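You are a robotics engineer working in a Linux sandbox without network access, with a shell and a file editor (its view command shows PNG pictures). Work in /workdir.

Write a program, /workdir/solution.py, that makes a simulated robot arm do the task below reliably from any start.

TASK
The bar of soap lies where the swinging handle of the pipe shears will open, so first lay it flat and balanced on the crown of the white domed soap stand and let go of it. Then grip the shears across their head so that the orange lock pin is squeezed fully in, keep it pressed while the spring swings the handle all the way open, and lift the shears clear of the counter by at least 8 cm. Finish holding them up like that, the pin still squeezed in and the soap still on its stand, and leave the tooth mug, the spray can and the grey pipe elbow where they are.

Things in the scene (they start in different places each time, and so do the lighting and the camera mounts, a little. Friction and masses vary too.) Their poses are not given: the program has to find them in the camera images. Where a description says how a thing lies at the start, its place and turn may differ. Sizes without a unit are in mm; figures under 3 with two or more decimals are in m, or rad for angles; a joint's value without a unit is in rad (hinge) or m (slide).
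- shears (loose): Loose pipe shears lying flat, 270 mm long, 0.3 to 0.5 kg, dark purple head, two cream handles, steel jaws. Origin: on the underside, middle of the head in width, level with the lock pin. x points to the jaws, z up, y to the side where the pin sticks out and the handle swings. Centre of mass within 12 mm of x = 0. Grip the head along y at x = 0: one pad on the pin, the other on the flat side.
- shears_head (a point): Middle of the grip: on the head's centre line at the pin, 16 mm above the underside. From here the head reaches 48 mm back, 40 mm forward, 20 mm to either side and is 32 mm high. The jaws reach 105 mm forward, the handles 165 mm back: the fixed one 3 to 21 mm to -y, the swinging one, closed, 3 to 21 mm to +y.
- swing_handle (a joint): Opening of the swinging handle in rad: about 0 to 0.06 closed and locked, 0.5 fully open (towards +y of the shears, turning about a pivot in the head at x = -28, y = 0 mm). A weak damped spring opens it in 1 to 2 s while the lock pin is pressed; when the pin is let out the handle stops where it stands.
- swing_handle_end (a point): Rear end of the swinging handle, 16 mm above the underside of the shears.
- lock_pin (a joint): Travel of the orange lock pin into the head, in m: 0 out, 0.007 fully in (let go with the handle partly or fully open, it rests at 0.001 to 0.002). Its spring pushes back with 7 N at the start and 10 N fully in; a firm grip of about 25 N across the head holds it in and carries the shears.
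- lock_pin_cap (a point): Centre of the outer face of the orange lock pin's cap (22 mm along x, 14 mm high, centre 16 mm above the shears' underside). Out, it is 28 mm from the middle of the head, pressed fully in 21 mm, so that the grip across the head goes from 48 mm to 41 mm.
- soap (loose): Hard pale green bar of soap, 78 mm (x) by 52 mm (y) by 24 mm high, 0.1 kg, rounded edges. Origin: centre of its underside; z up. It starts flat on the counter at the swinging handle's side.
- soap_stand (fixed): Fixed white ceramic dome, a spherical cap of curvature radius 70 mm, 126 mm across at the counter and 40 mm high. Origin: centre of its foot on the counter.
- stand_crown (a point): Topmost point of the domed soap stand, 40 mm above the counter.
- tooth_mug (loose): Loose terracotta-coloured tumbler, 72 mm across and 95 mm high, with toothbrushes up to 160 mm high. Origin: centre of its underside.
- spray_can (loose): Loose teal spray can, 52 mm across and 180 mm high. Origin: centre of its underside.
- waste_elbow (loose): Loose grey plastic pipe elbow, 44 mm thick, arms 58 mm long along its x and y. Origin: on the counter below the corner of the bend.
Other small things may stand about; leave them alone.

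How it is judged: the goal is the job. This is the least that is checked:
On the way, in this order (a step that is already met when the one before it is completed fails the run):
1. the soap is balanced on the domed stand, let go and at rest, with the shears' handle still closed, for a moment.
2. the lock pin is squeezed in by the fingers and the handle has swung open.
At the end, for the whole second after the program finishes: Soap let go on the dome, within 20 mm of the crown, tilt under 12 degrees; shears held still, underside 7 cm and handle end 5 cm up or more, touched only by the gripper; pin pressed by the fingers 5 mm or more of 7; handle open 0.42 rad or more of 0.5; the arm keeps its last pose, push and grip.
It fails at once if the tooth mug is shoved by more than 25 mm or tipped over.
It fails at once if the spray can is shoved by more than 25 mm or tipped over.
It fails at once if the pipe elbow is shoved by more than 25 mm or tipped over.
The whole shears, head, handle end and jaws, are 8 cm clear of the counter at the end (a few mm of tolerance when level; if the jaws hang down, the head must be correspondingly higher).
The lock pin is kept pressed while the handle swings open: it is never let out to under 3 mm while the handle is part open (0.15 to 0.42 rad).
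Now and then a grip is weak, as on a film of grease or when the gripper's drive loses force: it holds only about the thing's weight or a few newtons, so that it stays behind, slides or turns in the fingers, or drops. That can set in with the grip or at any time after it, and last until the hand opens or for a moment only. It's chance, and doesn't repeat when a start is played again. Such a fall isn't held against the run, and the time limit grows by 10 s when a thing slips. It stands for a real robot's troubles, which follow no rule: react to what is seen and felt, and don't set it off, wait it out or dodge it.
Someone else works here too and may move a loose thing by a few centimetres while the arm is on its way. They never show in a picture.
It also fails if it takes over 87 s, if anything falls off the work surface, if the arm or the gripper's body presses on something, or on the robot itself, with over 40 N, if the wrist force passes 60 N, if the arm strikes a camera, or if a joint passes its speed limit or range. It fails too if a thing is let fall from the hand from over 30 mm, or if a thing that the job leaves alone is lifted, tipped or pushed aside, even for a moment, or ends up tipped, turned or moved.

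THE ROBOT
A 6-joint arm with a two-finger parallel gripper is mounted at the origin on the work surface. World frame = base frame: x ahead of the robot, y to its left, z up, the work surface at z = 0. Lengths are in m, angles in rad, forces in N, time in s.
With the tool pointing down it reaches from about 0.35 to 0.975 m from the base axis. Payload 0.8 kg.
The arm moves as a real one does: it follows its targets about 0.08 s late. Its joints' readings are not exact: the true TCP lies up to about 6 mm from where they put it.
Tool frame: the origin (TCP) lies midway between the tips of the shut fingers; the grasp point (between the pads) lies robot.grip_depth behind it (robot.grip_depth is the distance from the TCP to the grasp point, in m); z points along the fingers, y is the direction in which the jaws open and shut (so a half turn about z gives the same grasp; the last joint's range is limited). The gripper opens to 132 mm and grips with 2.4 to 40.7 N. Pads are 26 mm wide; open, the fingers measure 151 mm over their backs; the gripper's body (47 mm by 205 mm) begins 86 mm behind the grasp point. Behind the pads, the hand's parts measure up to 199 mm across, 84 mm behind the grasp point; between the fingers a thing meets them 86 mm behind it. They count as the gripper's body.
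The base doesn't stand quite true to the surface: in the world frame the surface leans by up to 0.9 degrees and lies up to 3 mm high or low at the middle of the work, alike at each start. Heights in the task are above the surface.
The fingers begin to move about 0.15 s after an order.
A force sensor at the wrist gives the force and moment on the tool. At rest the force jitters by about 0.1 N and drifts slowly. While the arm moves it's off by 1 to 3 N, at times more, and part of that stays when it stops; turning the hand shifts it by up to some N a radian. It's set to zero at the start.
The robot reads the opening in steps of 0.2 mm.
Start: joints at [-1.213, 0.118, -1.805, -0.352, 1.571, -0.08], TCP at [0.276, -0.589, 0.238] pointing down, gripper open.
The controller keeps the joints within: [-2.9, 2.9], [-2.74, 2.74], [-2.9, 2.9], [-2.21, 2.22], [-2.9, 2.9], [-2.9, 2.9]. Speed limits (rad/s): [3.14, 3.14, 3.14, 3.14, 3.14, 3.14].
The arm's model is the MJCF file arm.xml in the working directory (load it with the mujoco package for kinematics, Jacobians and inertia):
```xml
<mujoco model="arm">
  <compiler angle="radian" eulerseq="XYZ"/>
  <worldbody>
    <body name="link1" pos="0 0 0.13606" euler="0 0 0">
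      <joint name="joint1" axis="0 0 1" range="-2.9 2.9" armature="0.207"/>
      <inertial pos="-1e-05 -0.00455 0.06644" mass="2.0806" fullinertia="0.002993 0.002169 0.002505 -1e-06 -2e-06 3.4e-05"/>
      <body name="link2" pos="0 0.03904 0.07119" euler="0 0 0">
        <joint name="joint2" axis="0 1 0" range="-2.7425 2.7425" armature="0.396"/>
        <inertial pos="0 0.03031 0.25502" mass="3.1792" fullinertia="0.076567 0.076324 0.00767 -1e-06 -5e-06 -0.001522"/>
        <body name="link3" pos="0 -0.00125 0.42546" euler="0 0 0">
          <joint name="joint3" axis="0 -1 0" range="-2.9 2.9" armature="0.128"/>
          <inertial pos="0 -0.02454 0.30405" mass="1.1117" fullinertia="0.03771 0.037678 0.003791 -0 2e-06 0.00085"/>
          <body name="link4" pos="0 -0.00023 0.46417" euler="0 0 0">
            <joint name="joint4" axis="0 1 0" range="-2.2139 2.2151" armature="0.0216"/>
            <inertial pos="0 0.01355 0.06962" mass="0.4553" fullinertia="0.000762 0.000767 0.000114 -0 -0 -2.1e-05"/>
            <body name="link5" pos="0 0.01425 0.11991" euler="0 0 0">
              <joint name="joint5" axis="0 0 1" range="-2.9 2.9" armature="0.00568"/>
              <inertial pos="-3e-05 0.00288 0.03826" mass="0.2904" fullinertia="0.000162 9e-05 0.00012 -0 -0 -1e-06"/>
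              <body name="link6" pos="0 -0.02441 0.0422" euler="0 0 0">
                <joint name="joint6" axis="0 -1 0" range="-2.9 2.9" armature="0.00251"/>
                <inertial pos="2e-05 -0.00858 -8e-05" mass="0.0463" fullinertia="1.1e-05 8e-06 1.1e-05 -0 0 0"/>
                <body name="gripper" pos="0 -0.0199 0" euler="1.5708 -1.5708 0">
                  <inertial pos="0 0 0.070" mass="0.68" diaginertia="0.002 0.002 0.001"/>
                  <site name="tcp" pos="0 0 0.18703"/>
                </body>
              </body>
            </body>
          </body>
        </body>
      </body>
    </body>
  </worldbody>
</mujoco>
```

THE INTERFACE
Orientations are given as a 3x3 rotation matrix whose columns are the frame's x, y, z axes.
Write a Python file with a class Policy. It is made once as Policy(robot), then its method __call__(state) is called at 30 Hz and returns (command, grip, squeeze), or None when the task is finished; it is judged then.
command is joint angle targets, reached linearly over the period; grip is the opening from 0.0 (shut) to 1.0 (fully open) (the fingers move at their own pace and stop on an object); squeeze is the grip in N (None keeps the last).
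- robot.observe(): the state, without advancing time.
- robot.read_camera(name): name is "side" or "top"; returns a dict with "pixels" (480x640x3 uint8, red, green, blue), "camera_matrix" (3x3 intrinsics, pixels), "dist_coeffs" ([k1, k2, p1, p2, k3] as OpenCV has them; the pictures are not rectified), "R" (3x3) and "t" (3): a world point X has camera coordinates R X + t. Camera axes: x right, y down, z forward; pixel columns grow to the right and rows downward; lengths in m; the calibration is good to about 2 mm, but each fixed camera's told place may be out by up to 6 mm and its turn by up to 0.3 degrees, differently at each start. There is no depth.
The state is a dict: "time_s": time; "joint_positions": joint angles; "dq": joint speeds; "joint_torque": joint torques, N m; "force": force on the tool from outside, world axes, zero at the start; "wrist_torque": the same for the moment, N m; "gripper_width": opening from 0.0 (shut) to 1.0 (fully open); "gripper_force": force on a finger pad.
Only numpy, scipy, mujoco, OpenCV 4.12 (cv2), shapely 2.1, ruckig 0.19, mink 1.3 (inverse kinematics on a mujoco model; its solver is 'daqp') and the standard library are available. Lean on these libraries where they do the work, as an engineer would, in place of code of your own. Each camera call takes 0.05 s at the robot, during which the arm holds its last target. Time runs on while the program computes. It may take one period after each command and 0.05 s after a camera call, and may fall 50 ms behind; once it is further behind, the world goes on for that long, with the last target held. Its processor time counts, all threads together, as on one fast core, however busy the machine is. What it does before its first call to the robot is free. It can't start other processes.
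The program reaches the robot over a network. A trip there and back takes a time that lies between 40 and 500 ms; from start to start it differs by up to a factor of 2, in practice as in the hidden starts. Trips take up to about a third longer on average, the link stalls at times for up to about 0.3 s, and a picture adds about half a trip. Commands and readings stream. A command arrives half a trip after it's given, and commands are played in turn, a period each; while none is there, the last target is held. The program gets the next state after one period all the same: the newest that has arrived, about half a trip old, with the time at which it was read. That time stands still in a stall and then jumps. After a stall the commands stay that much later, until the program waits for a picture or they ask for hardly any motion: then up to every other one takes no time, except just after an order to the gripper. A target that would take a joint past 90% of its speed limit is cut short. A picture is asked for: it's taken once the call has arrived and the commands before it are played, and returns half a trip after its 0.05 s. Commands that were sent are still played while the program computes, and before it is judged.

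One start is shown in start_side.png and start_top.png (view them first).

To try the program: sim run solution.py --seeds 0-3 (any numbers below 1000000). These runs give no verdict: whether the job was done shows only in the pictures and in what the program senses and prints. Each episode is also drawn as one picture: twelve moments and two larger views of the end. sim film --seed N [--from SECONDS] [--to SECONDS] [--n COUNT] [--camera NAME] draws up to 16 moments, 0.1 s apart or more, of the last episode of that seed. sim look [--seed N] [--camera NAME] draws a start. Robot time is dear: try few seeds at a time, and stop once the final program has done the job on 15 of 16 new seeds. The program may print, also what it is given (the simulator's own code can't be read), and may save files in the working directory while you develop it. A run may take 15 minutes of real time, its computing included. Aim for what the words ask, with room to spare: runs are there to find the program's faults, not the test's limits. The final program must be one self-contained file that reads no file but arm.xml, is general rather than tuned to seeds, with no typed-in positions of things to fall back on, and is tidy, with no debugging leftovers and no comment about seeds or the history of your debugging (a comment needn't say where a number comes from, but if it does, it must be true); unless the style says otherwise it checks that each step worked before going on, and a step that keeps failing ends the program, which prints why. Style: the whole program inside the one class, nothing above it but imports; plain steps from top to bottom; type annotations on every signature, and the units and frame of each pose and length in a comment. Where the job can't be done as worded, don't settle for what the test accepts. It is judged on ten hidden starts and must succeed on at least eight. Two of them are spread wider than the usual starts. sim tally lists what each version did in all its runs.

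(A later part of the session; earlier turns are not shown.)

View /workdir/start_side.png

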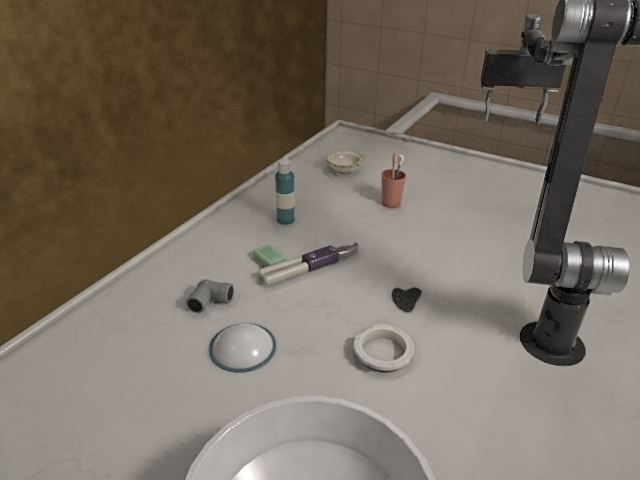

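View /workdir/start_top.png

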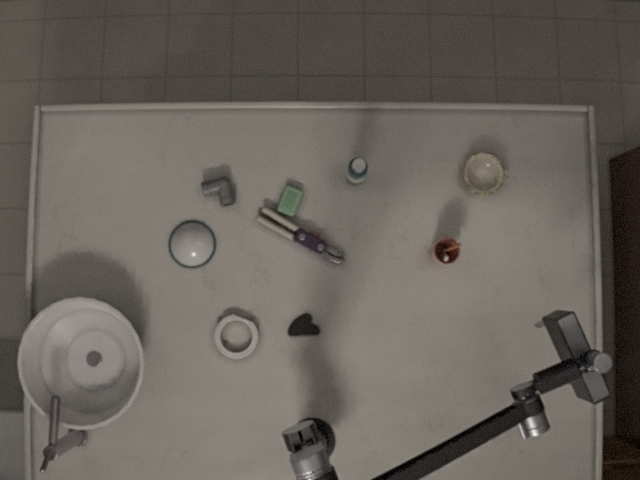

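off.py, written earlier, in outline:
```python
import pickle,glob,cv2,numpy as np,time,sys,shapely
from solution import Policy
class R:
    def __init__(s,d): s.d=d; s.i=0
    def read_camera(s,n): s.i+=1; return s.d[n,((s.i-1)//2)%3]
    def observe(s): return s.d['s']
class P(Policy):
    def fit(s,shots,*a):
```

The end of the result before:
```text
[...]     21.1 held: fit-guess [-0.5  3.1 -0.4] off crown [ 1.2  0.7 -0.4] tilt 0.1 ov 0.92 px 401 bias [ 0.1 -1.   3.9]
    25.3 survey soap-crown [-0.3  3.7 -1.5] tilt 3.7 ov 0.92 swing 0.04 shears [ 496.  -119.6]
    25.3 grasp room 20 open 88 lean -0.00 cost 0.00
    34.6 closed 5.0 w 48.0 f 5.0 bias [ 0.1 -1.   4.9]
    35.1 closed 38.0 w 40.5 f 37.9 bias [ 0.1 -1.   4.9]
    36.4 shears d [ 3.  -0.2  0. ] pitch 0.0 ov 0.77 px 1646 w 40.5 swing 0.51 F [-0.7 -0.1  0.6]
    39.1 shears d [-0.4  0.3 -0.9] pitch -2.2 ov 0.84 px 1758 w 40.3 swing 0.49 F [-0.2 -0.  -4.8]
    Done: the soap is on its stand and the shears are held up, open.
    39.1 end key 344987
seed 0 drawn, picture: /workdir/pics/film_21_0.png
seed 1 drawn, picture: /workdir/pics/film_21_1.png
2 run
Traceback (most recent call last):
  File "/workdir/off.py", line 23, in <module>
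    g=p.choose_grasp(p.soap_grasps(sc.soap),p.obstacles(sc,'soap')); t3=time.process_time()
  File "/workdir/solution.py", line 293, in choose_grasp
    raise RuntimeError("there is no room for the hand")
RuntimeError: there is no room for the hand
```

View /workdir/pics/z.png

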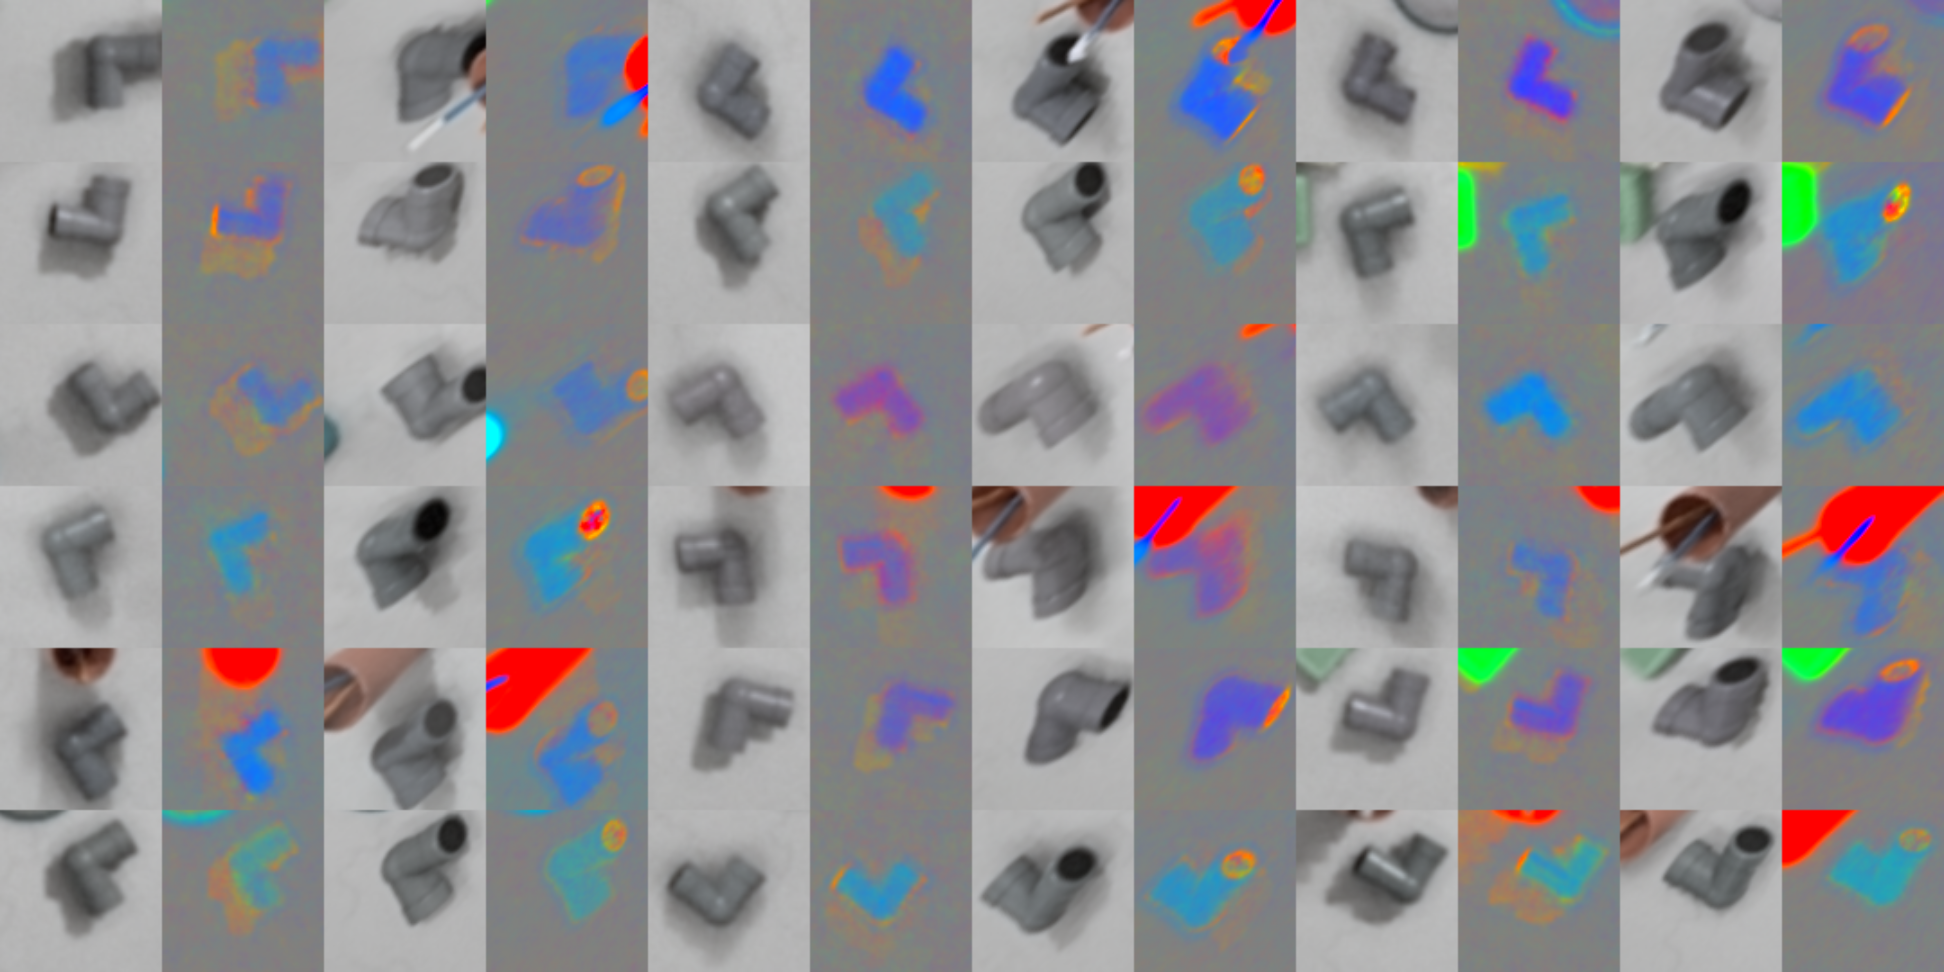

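```bash
cd /workdir; cat > ov.py <<'E'
from off import *
from types import SimpleNamespace as NS
def load(key):
    log,shots,ev,fix,stand=pickle.load(open(f'runs/r{key}.pk','rb')); p=Policy(NS(grip_depth=.0115)); p.camera_fix=fix; p.stand=stand
    return p,log,shots,ev
def tile(p,shots,ev,i,kind,h=45,k=5):
    st,pics,bias=shots[i]; so=[e for e in ev if e[0]==i and e[2]==kind]; so=so[-1][1] if so else []
    out=[]
    for n in('top','side'):
        sh=NS(picture=pics[n]); p.aim(sh,p.camera_fix[n])
        rs=[x-bias for x in p.robot_solids(st['joint_positions'],st['gripper_width']*.132)]
        c=p.project(sh,np.vstack(so).mean(0)[None] if so else p.tcp(st['joint_positions'])[None,:3,3])[0].astype(int)
        im=draw(p,sh,so,k,[p.apply(p.stand,p.circles((.0665,0)))]+[np.vstack([x[cv2.convexHull(p.project(sh,x).astype('f4'),returnPoints=False).ravel()]]) for x in rs])
        out.append(cv2.getRectSubPix(im,(2*h*k,2*h*k),(float(c[0]*k),float(c[1]*k))))
    return np.vstack(out)
if __name__=='__main__':
    cols=[]
    for a in sys.argv[1:]:
        key,i,kind=a.split(':'); p,log,shots,ev=load(key); print([(j,round(s[0]['time_s'],1)) for j,s in enumerate(shots)])
        cols.append(tile(p,shots,ev,int(i),kind,*((45,5) if kind=='soap' else (75,3))))
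    cv2.imwrite('pics/z.png',np.hstack(cols))
E
python ov.py 256702:6:soap 256702:7:soap 344987:6:soap 344987:7:soap; python - <<'E'
from ov import *
p,log,shots,ev=load(256702); np.set_printoptions(precision=2)
for st,q,o,sq in log[::2]:
    if 20.3<st['time_s']<24: print('%.2f'%st['time_s'],p.tcp(q)[:3,3]*1e3,p.tcp(st['joint_positions'])[:3,3]*1e3,st['force'],'%.1f %.1f'%(st['gripper_width']*132,st['gripper_force']))
E
```

View /workdir/pics/z.png

View /workdir/pics/film_21_0.png

```text
[(0, 0.2), (1, 1.0), (2, 4.0), (3, 6.1), (4, 12.7), (5, 18.0), (6, 22.0), (7, 26.9), (8, 29.4), (9, 31.6), (10, 39.1), (11, 41.8)]
[(0, 0.2), (1, 1.0), (2, 4.0), (3, 6.1), (4, 12.7), (5, 18.0), (6, 22.0), (7, 26.9), (8, 29.4), (9, 31.6), (10, 39.1), (11, 41.8)]
[(0, 0.2), (1, 0.9), (2, 4.3), (3, 6.1), (4, 12.6), (5, 16.8), (6, 21.1), (7, 25.3), (8, 27.6), (9, 29.7), (10, 36.4), (11, 39.1)]
[(0, 0.2), (1, 0.9), (2, 4.3), (3, 6.1), (4, 12.6), (5, 16.8), (6, 21.1), (7, 25.3), (8, 27.6), (9, 29.7), (10, 36.4), (11, 39.1)]
20.33 [ 466.82 -320.62   57.43] [ 467.25 -321.18   59.22] [-0.74 -2.05 -1.59] 51.8 24.9
20.40 [ 466.82 -320.62   56.9 ] [ 467.1  -321.08   58.58] [-0.86 -2.05 -1.46] 51.8 24.9
20.47 [ 466.82 -320.62   56.37] [ 466.92 -320.9    57.85] [-0.91 -2.12 -1.62] 51.8 24.9
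20.53 [ 466.82 -320.62   55.83] [ 466.88 -320.82   57.27] [-0.67 -2.04 -1.59] 51.8 24.9
20.60 [ 466.82 -320.62   55.3 ] [ 466.81 -320.78   56.67] [-0.49 -2.03 -1.6 ] 51.8 24.9
20.67 [ 466.82 -320.62   54.77] [ 466.82 -320.78   56.13] [-0.6  -1.94 -1.78] 51.8 24.9
20.73 [ 466.82 -320.62   54.23] [ 466.81 -320.74   55.6 ] [-0.91 -1.84 -1.83] 51.8 24.9
20.80 [ 466.82 -320.62   53.7 ] [ 466.78 -320.74   55.02] [-0.83 -2.05 -1.47] 51.8 24.9
20.87 [ 466.82 -320.62   53.17] [ 466.81 -320.73   54.51] [-0.76 -1.96 -1.57] 51.8 24.9
20.93 [ 466.82 -320.62   52.63] [ 466.76 -320.73   53.97] [-0.95 -2.08 -1.75] 51.8 24.9
21.00 [ 466.82 -320.62   52.1 ] [ 466.78 -320.72   53.42] [-1.05 -2.05 -1.51] 51.8 24.9
21.07 [ 466.82 -320.62   51.57] [ 466.79 -320.73   52.9 ] [-0.77 -2.05 -1.54] 51.8 24.9
21.13 [ 466.82 -320.62   51.03] [ 466.78 -320.7    52.35] [-0.8  -1.76 -1.54] 51.8 24.9
21.20 [ 466.82 -320.62   50.5 ] [ 466.79 -320.68   51.92] [-1.1  -1.89 -0.51] 51.8 24.9
21.27 [ 466.82 -320.62   49.97] [ 467.33 -320.91   51.91] [-0.97 -1.76  0.13] 51.8 24.9
21.33 [ 466.82 -320.62   49.43] [ 467.74 -321.05   51.89] [-1.21 -1.61  1.06] 51.8 24.9
21.40 [ 466.82 -320.62   52.04] [ 468.12 -321.21   51.84] [-1.52 -1.32  2.09] 51.8 24.9
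21.46 [ 466.82 -320.62   52.04] [ 468.51 -321.38   51.83] [-1.85 -1.3   3.  ] 51.8 24.9
21.52 [ 466.82 -320.62   52.04] [ 468.76 -321.5    51.83] [-1.49 -1.4   3.11] 51.8 24.9
21.60 [ 466.82 -320.62   52.04] [ 468.71 -321.44   51.82] [-0.6  -2.    2.45] 51.8 24.9
21.67 [ 466.82 -320.62   52.04] [ 468.73 -321.46   51.85] [-0.13 -2.28  1.76] 51.8 24.9
21.73 [ 466.82 -320.62   52.04] [ 468.49 -321.24   51.86] [-0.28 -2.27  2.13] 51.8 24.9
22.14 [ 466.82 -320.62   52.04] [ 467.92 -320.91   51.8 ] [ 0.31 -2.07  3.45] 51.8 24.9
22.21 [ 466.82 -320.62   52.04] [ 467.91 -320.87   51.81] [ 0.22 -2.41  3.71] 51.8 24.9
22.27 [ 466.82 -320.62   52.04] [ 467.9  -320.84   51.82] [ 0.01 -2.54  4.2 ] 51.8 24.9
22.34 [ 466.82 -320.62   52.04] [ 463.34 -321.39   49.33] [-0.32 -1.62  0.06] 57.5 0.3
22.41 [ 466.82 -320.62   52.04] [ 459.85 -318.63   46.54] [-1.13 -1.09 -1.38] 69.1 0.0
22.48 [ 466.82 -320.62   52.04] [ 459.8  -319.48   46.89] [-1.73 -2.14 -0.7 ] 75.0 0.0
22.54 [ 466.82 -320.62   52.04] [ 460.99 -319.86   47.63] [-0.62 -2.19 -0.33] 76.3 0.0
22.60 [ 466.82 -320.62   52.04] [ 460.09 -318.7    46.91] [-1.35 -1.46 -0.62] 76.7 0.0
22.68 [ 466.82 -320.62   52.04] [ 460.49 -319.29   47.42] [-1.   -2.21 -0.57] 76.9 0.0
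22.74 [ 466.82 -320.62   52.04] [ 460.79 -319.72   48.05] [-0.86 -2.16  0.  ] 76.9 0.0
22.81 [ 466.82 -320.62   52.06] [ 460.22 -319.18   47.64] [-1.01 -1.73 -0.94] 76.9 0.0
22.88 [ 466.82 -320.62   52.57] [ 460.61 -319.49   47.99] [-0.58 -1.48 -0.6 ] 76.9 0.0
22.94 [ 466.82 -320.62   54.46] [ 460.79 -319.47   48.29] [-1.07 -1.67 -0.29] 76.9 0.0
23.01 [ 466.82 -320.62   58.54] [ 461.5  -318.56   48.54] [-1.29 -1.62 -0.76] 76.9 0.0
23.07 [ 466.82 -320.62   64.97] [ 462.38 -318.17   49.92] [-1.08 -2.27 -0.34] 76.9 0.0
23.14 [ 466.82 -320.62   73.77] [ 462.1  -317.17   52.37] [-0.96 -1.86 -0.62] 76.9 0.0
23.21 [ 466.82 -320.62   84.92] [ 461.19 -315.74   56.53] [-1.47 -1.31 -1.28] 76.9 0.0
23.27 [ 466.82 -320.62   98.03] [ 462.09 -315.97   64.57] [-1.27 -1.89 -1.37] 76.9 0.0
23.34 [ 466.82 -320.62  112.2 ] [ 463.95 -317.51   76.36] [-0.34 -1.79 -0.56] 76.9 0.0
23.41 [ 466.82 -320.62  126.61] [ 464.69 -318.27   89.5 ] [-0.59 -2.17 -0.45] 76.9 0.0
23.48 [ 466.82 -320.62  141.02] [ 464.62 -318.26  103.11] [-0.95 -2.63 -1.03] 76.9 0.0
23.54 [ 466.82 -320.62  155.43] [ 464.77 -318.36  117.5 ] [-0.14 -1.18 -1.07] 76.9 0.0
23.61 [ 466.82 -320.62  169.84] [ 464.99 -318.54  132.17] [-0.26 -1.85 -1.06] 76.9 0.0
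23.68 [ 466.82 -320.62  184.02] [ 464.99 -318.6   146.64] [-2.97 -1.71 -0.9 ] 76.9 0.0
23.74 [ 466.82 -320.62  197.13] [ 464.92 -318.44  160.89] [-1.04 -1.43 -0.39] 76.9 0.0
23.81 [ 466.82 -320.62  208.27] [ 464.93 -318.53  175.17] [ 0.3  -1.66 -0.97] 76.9 0.0
23.88 [ 466.82 -320.62  217.07] [ 465.16 -318.64  189.03] [-0.68 -2.02 -0.33] 76.9 0.0
23.94 [ 466.82 -320.62  223.51] [ 465.39 -318.91  201.52] [ 0.42 -2.32 -0.19] 76.9 0.0
```

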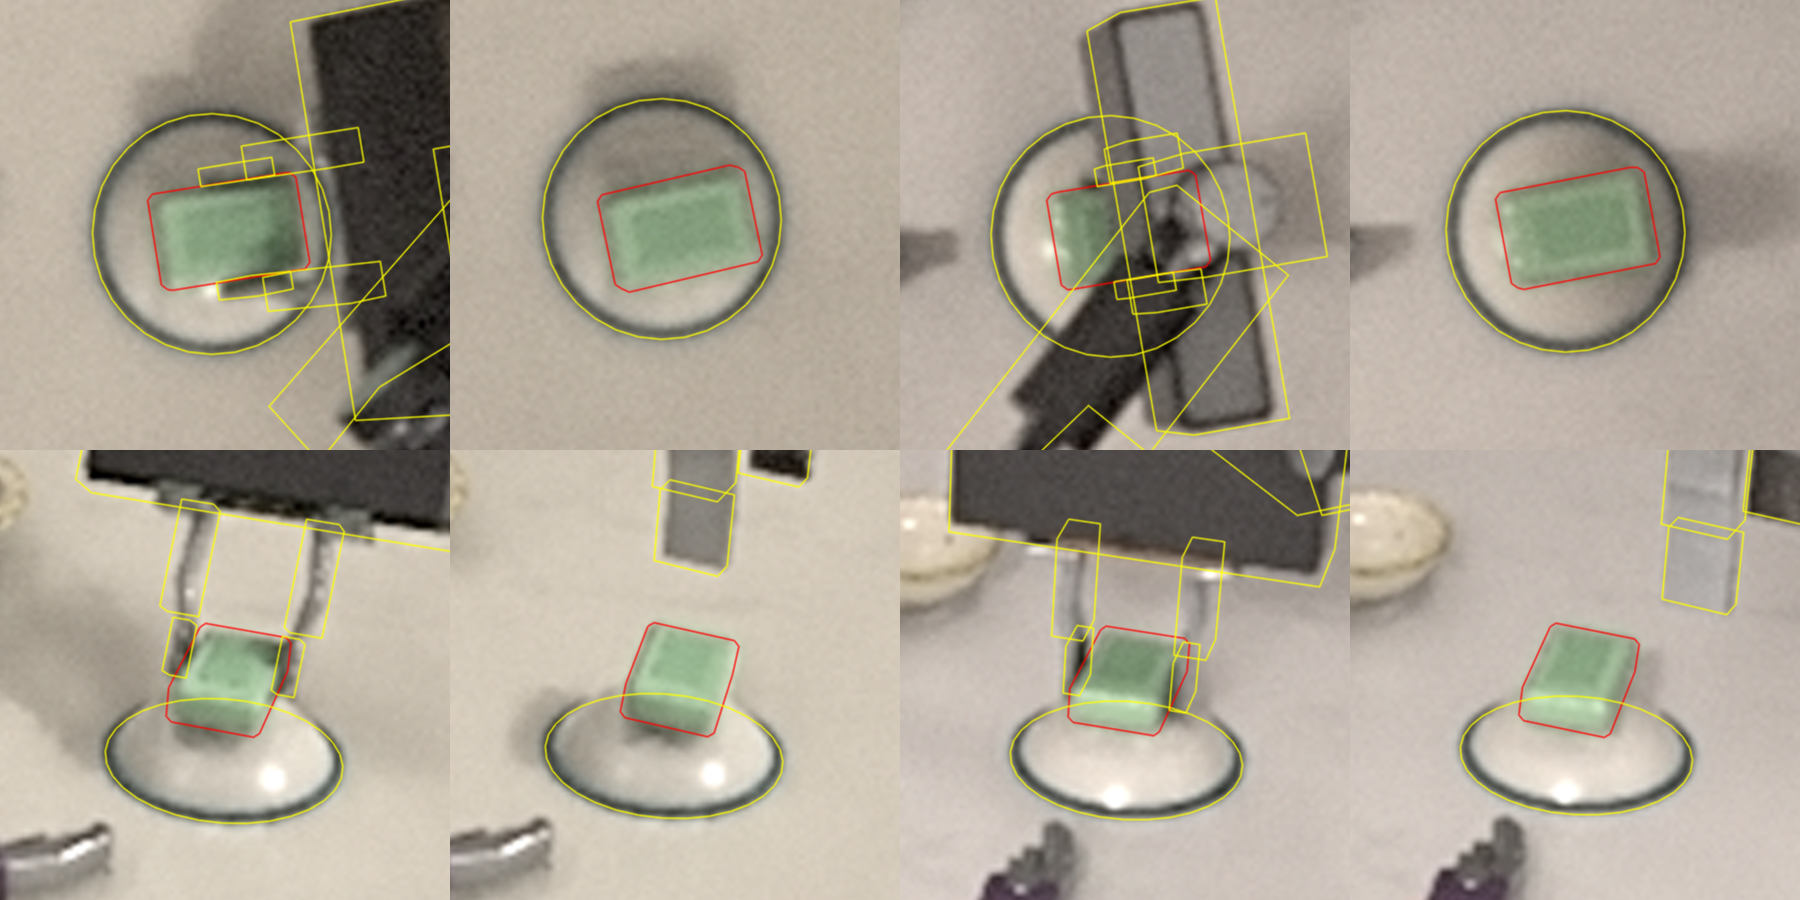

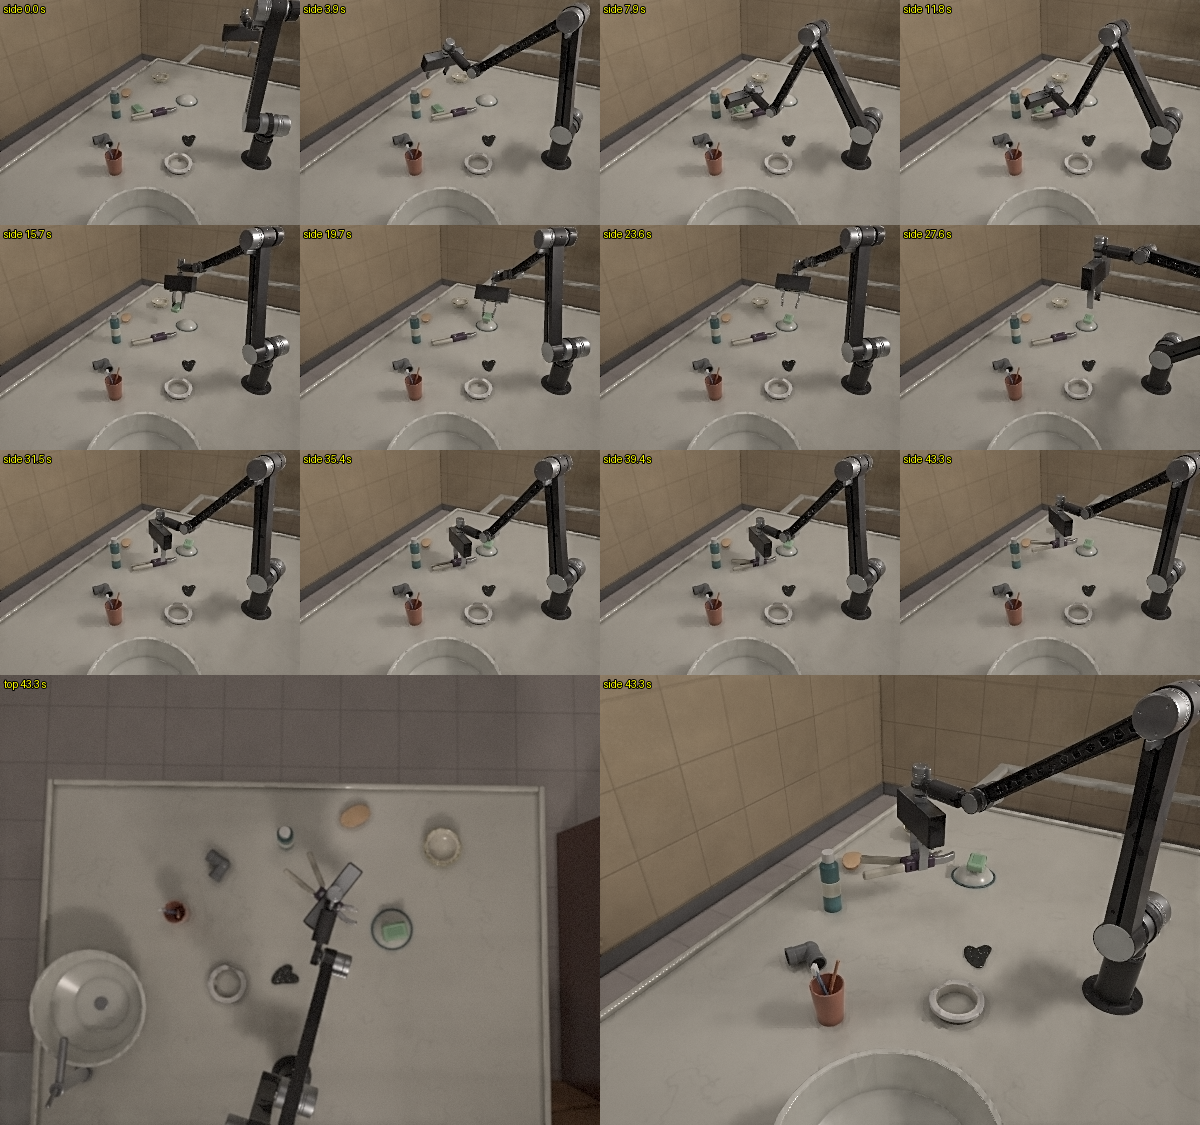

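```bash
cd /workdir; python - <<'E'
from ov import *
np.set_printoptions(precision=1)
for key in (256702,344987):
    p,log,shots,ev=load(key)
    C=np.array([p.tcp(q)[:3,3] for st,q,o,s in log])*1e3; M=np.array([p.tcp(st['joint_positions'])[:3,3] for st,q,o,s in log])*1e3
    t=np.array([l[0]['time_s'] for l in log]); vert=np.r_[False,np.linalg.norm(np.diff(C[:,:2],axis=0),axis=1)<.02]
    from scipy import ndimage as ni
    lab,n=ni.label(vert)
    for k in range(1,n+1):
        i=np.where(lab==k)[0][5:]
        if len(i)>10: print(key,'t %.1f-%.1f'%(t[i[0]],t[i[-1]]),[(int(M[j,2]),round(float(np.linalg.norm((M-C)[j,:2])),1)) for j in i[::7]])
log,pics=pickle.load(open('exp1.pk','rb')); out=[]
for i in (2,3,4):
    st,top,side=pics[i]; sh=NS(picture=side); p.aim(sh,np.zeros(6)); rs=p.robot_solids(st['joint_positions'],st['gripper_width']*.132)
    out.append(draw(p,sh,rs,4)[0:1100,820:1450])
cv2.imwrite('pics/z.png',np.hstack(out))
E
```

View /workdir/pics/z.png

```text
256702 t 3.4-11.6 [(235, 4.5), (231, 2.0), (229, 0.2), (226, 0.6), (195, 0.5), (145, 0.3), (94, 0.3), (58, 2.2), (52, 2.5), (54, 0.8), (54, 0.3), (49, 0.2), (42, 0.3), (36, 0.2), (29, 0.3), (23, 0.3), (16, 0.3), (15, 0.4), (13, 0.3), (11, 0.4), (11, 0.6), (11, 0.6), (11, 0.6), (11, 0.5), (11, 0.4), (12, 1.2), (13, 2.2), (14, 2.3), (13, 1.9), (13, 2.1), (13, 2.0), (13, 1.6), (13, 1.8)]
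256702 t 12.4-13.8 [(63, 0.4), (63, 0.6), (76, 0.5), (115, 0.6), (148, 3.1)]
256702 t 16.4-17.7 [(157, 6.3), (158, 1.7), (142, 5.3), (100, 3.4), (72, 1.6), (68, 1.2)]
256702 t 18.5-24.1 [(63, 4.4), (66, 1.1), (67, 0.2), (66, 0.1), (65, 0.8), (64, 1.5), (62, 2.2), (61, 2.0), (58, 0.5), (56, 0.2), (54, 0.1), (52, 0.1), (51, 1.0), (51, 2.1), (51, 1.1), (47, 7.1), (46, 7.0), (47, 6.8), (49, 5.1), (70, 5.4), (117, 3.0), (168, 2.8), (211, 2.0)]
256702 t 26.1-26.6 [(339, 2.7), (336, 1.4), (328, 0.4)]
256702 t 28.7-41.5 [(229, 6.6), (229, 1.3), (229, 0.4), (229, 1.7), (207, 3.6), (179, 4.1), (149, 8.4), (95, 3.8), (61, 2.7), (53, 1.5), (52, 0.3), (52, 0.3), (45, 0.4), (39, 0.1), (32, 0.1), (26, 0.1), (19, 0.1), (13, 0.1), (11, 0.1), (9, 0.2), (7, 0.2), (5, 0.2), (5, 1.0), (4, 1.1), (4, 0.4), (6, 1.7), (8, 1.3), (8, 1.2), (8, 1.2), (8, 1.2), (8, 1.2), (8, 1.1), (8, 1.0), (9, 1.1), (8, 1.2), (9, 0.8), (9, 0.8), (9, 0.8), (9, 0.8), (9, 0.7), (9, 0.7), (9, 0.8), (9, 3.0), (24, 2.8), (49, 0.7), (72, 0.6), (95, 0.4), (116, 0.0), (128, 0.1), (128, 0.5), (128, 0.6)]
344987 t 3.1-11.4 [(233, 2.8), (231, 1.5), (231, 0.1), (231, 0.2), (230, 0.2), (228, 0.6), (207, 0.5), (159, 0.2), (108, 0.2), (64, 0.8), (47, 0.3), (47, 0.4), (43, 0.1), (37, 0.2), (30, 0.2), (24, 0.2), (17, 0.2), (11, 0.2), (8, 0.3), (6, 0.3), (5, 0.9), (5, 1.4), (5, 1.4), (5, 1.4), (5, 2.5), (6, 2.4), (6, 1.9), (6, 1.8), (6, 1.7), (6, 1.5), (7, 0.4), (7, 3.1), (7, 2.3)]
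344987 t 12.2-13.8 [(58, 2.4), (57, 0.4), (58, 0.5), (78, 0.7), (121, 0.3), (154, 0.7)]
344987 t 15.3-16.5 [(162, 2.3), (155, 4.6), (117, 4.2), (77, 3.0), (63, 2.0), (62, 1.2)]
344987 t 17.2-23.2 [(59, 2.4), (59, 2.3), (60, 1.9), (61, 0.7), (60, 0.7), (59, 0.6), (58, 1.1), (56, 1.6), (55, 2.0), (53, 1.5), (51, 0.4), (49, 0.1), (47, 0.1), (46, 0.7), (46, 2.2), (46, 2.0), (46, 0.3), (41, 5.1), (42, 4.9), (41, 5.8), (49, 7.6), (88, 4.2), (138, 3.8), (187, 3.6), (221, 2.6)]
344987 t 27.1-38.9 [(226, 3.9), (229, 1.2), (229, 0.2), (224, 5.5), (181, 3.9), (131, 3.9), (83, 3.6), (58, 3.1), (54, 1.6), (53, 0.5), (52, 0.8), (45, 0.7), (38, 0.3), (31, 0.1), (25, 0.1), (18, 0.1), (12, 0.6), (11, 0.1), (9, 0.2), (7, 0.1), (6, 0.0), (4, 1.0), (4, 1.1), (4, 1.1), (5, 1.1), (7, 1.5), (8, 1.0), (8, 0.9), (9, 0.8), (9, 0.7), (9, 0.3), (9, 0.6), (9, 0.6), (9, 0.6), (9, 0.6), (9, 0.6), (9, 0.6), (9, 0.6), (10, 5.6), (30, 4.9), (55, 3.4), (78, 3.0), (102, 0.9), (122, 0.2), (128, 0.3), (128, 0.4), (128, 0.5)]
```

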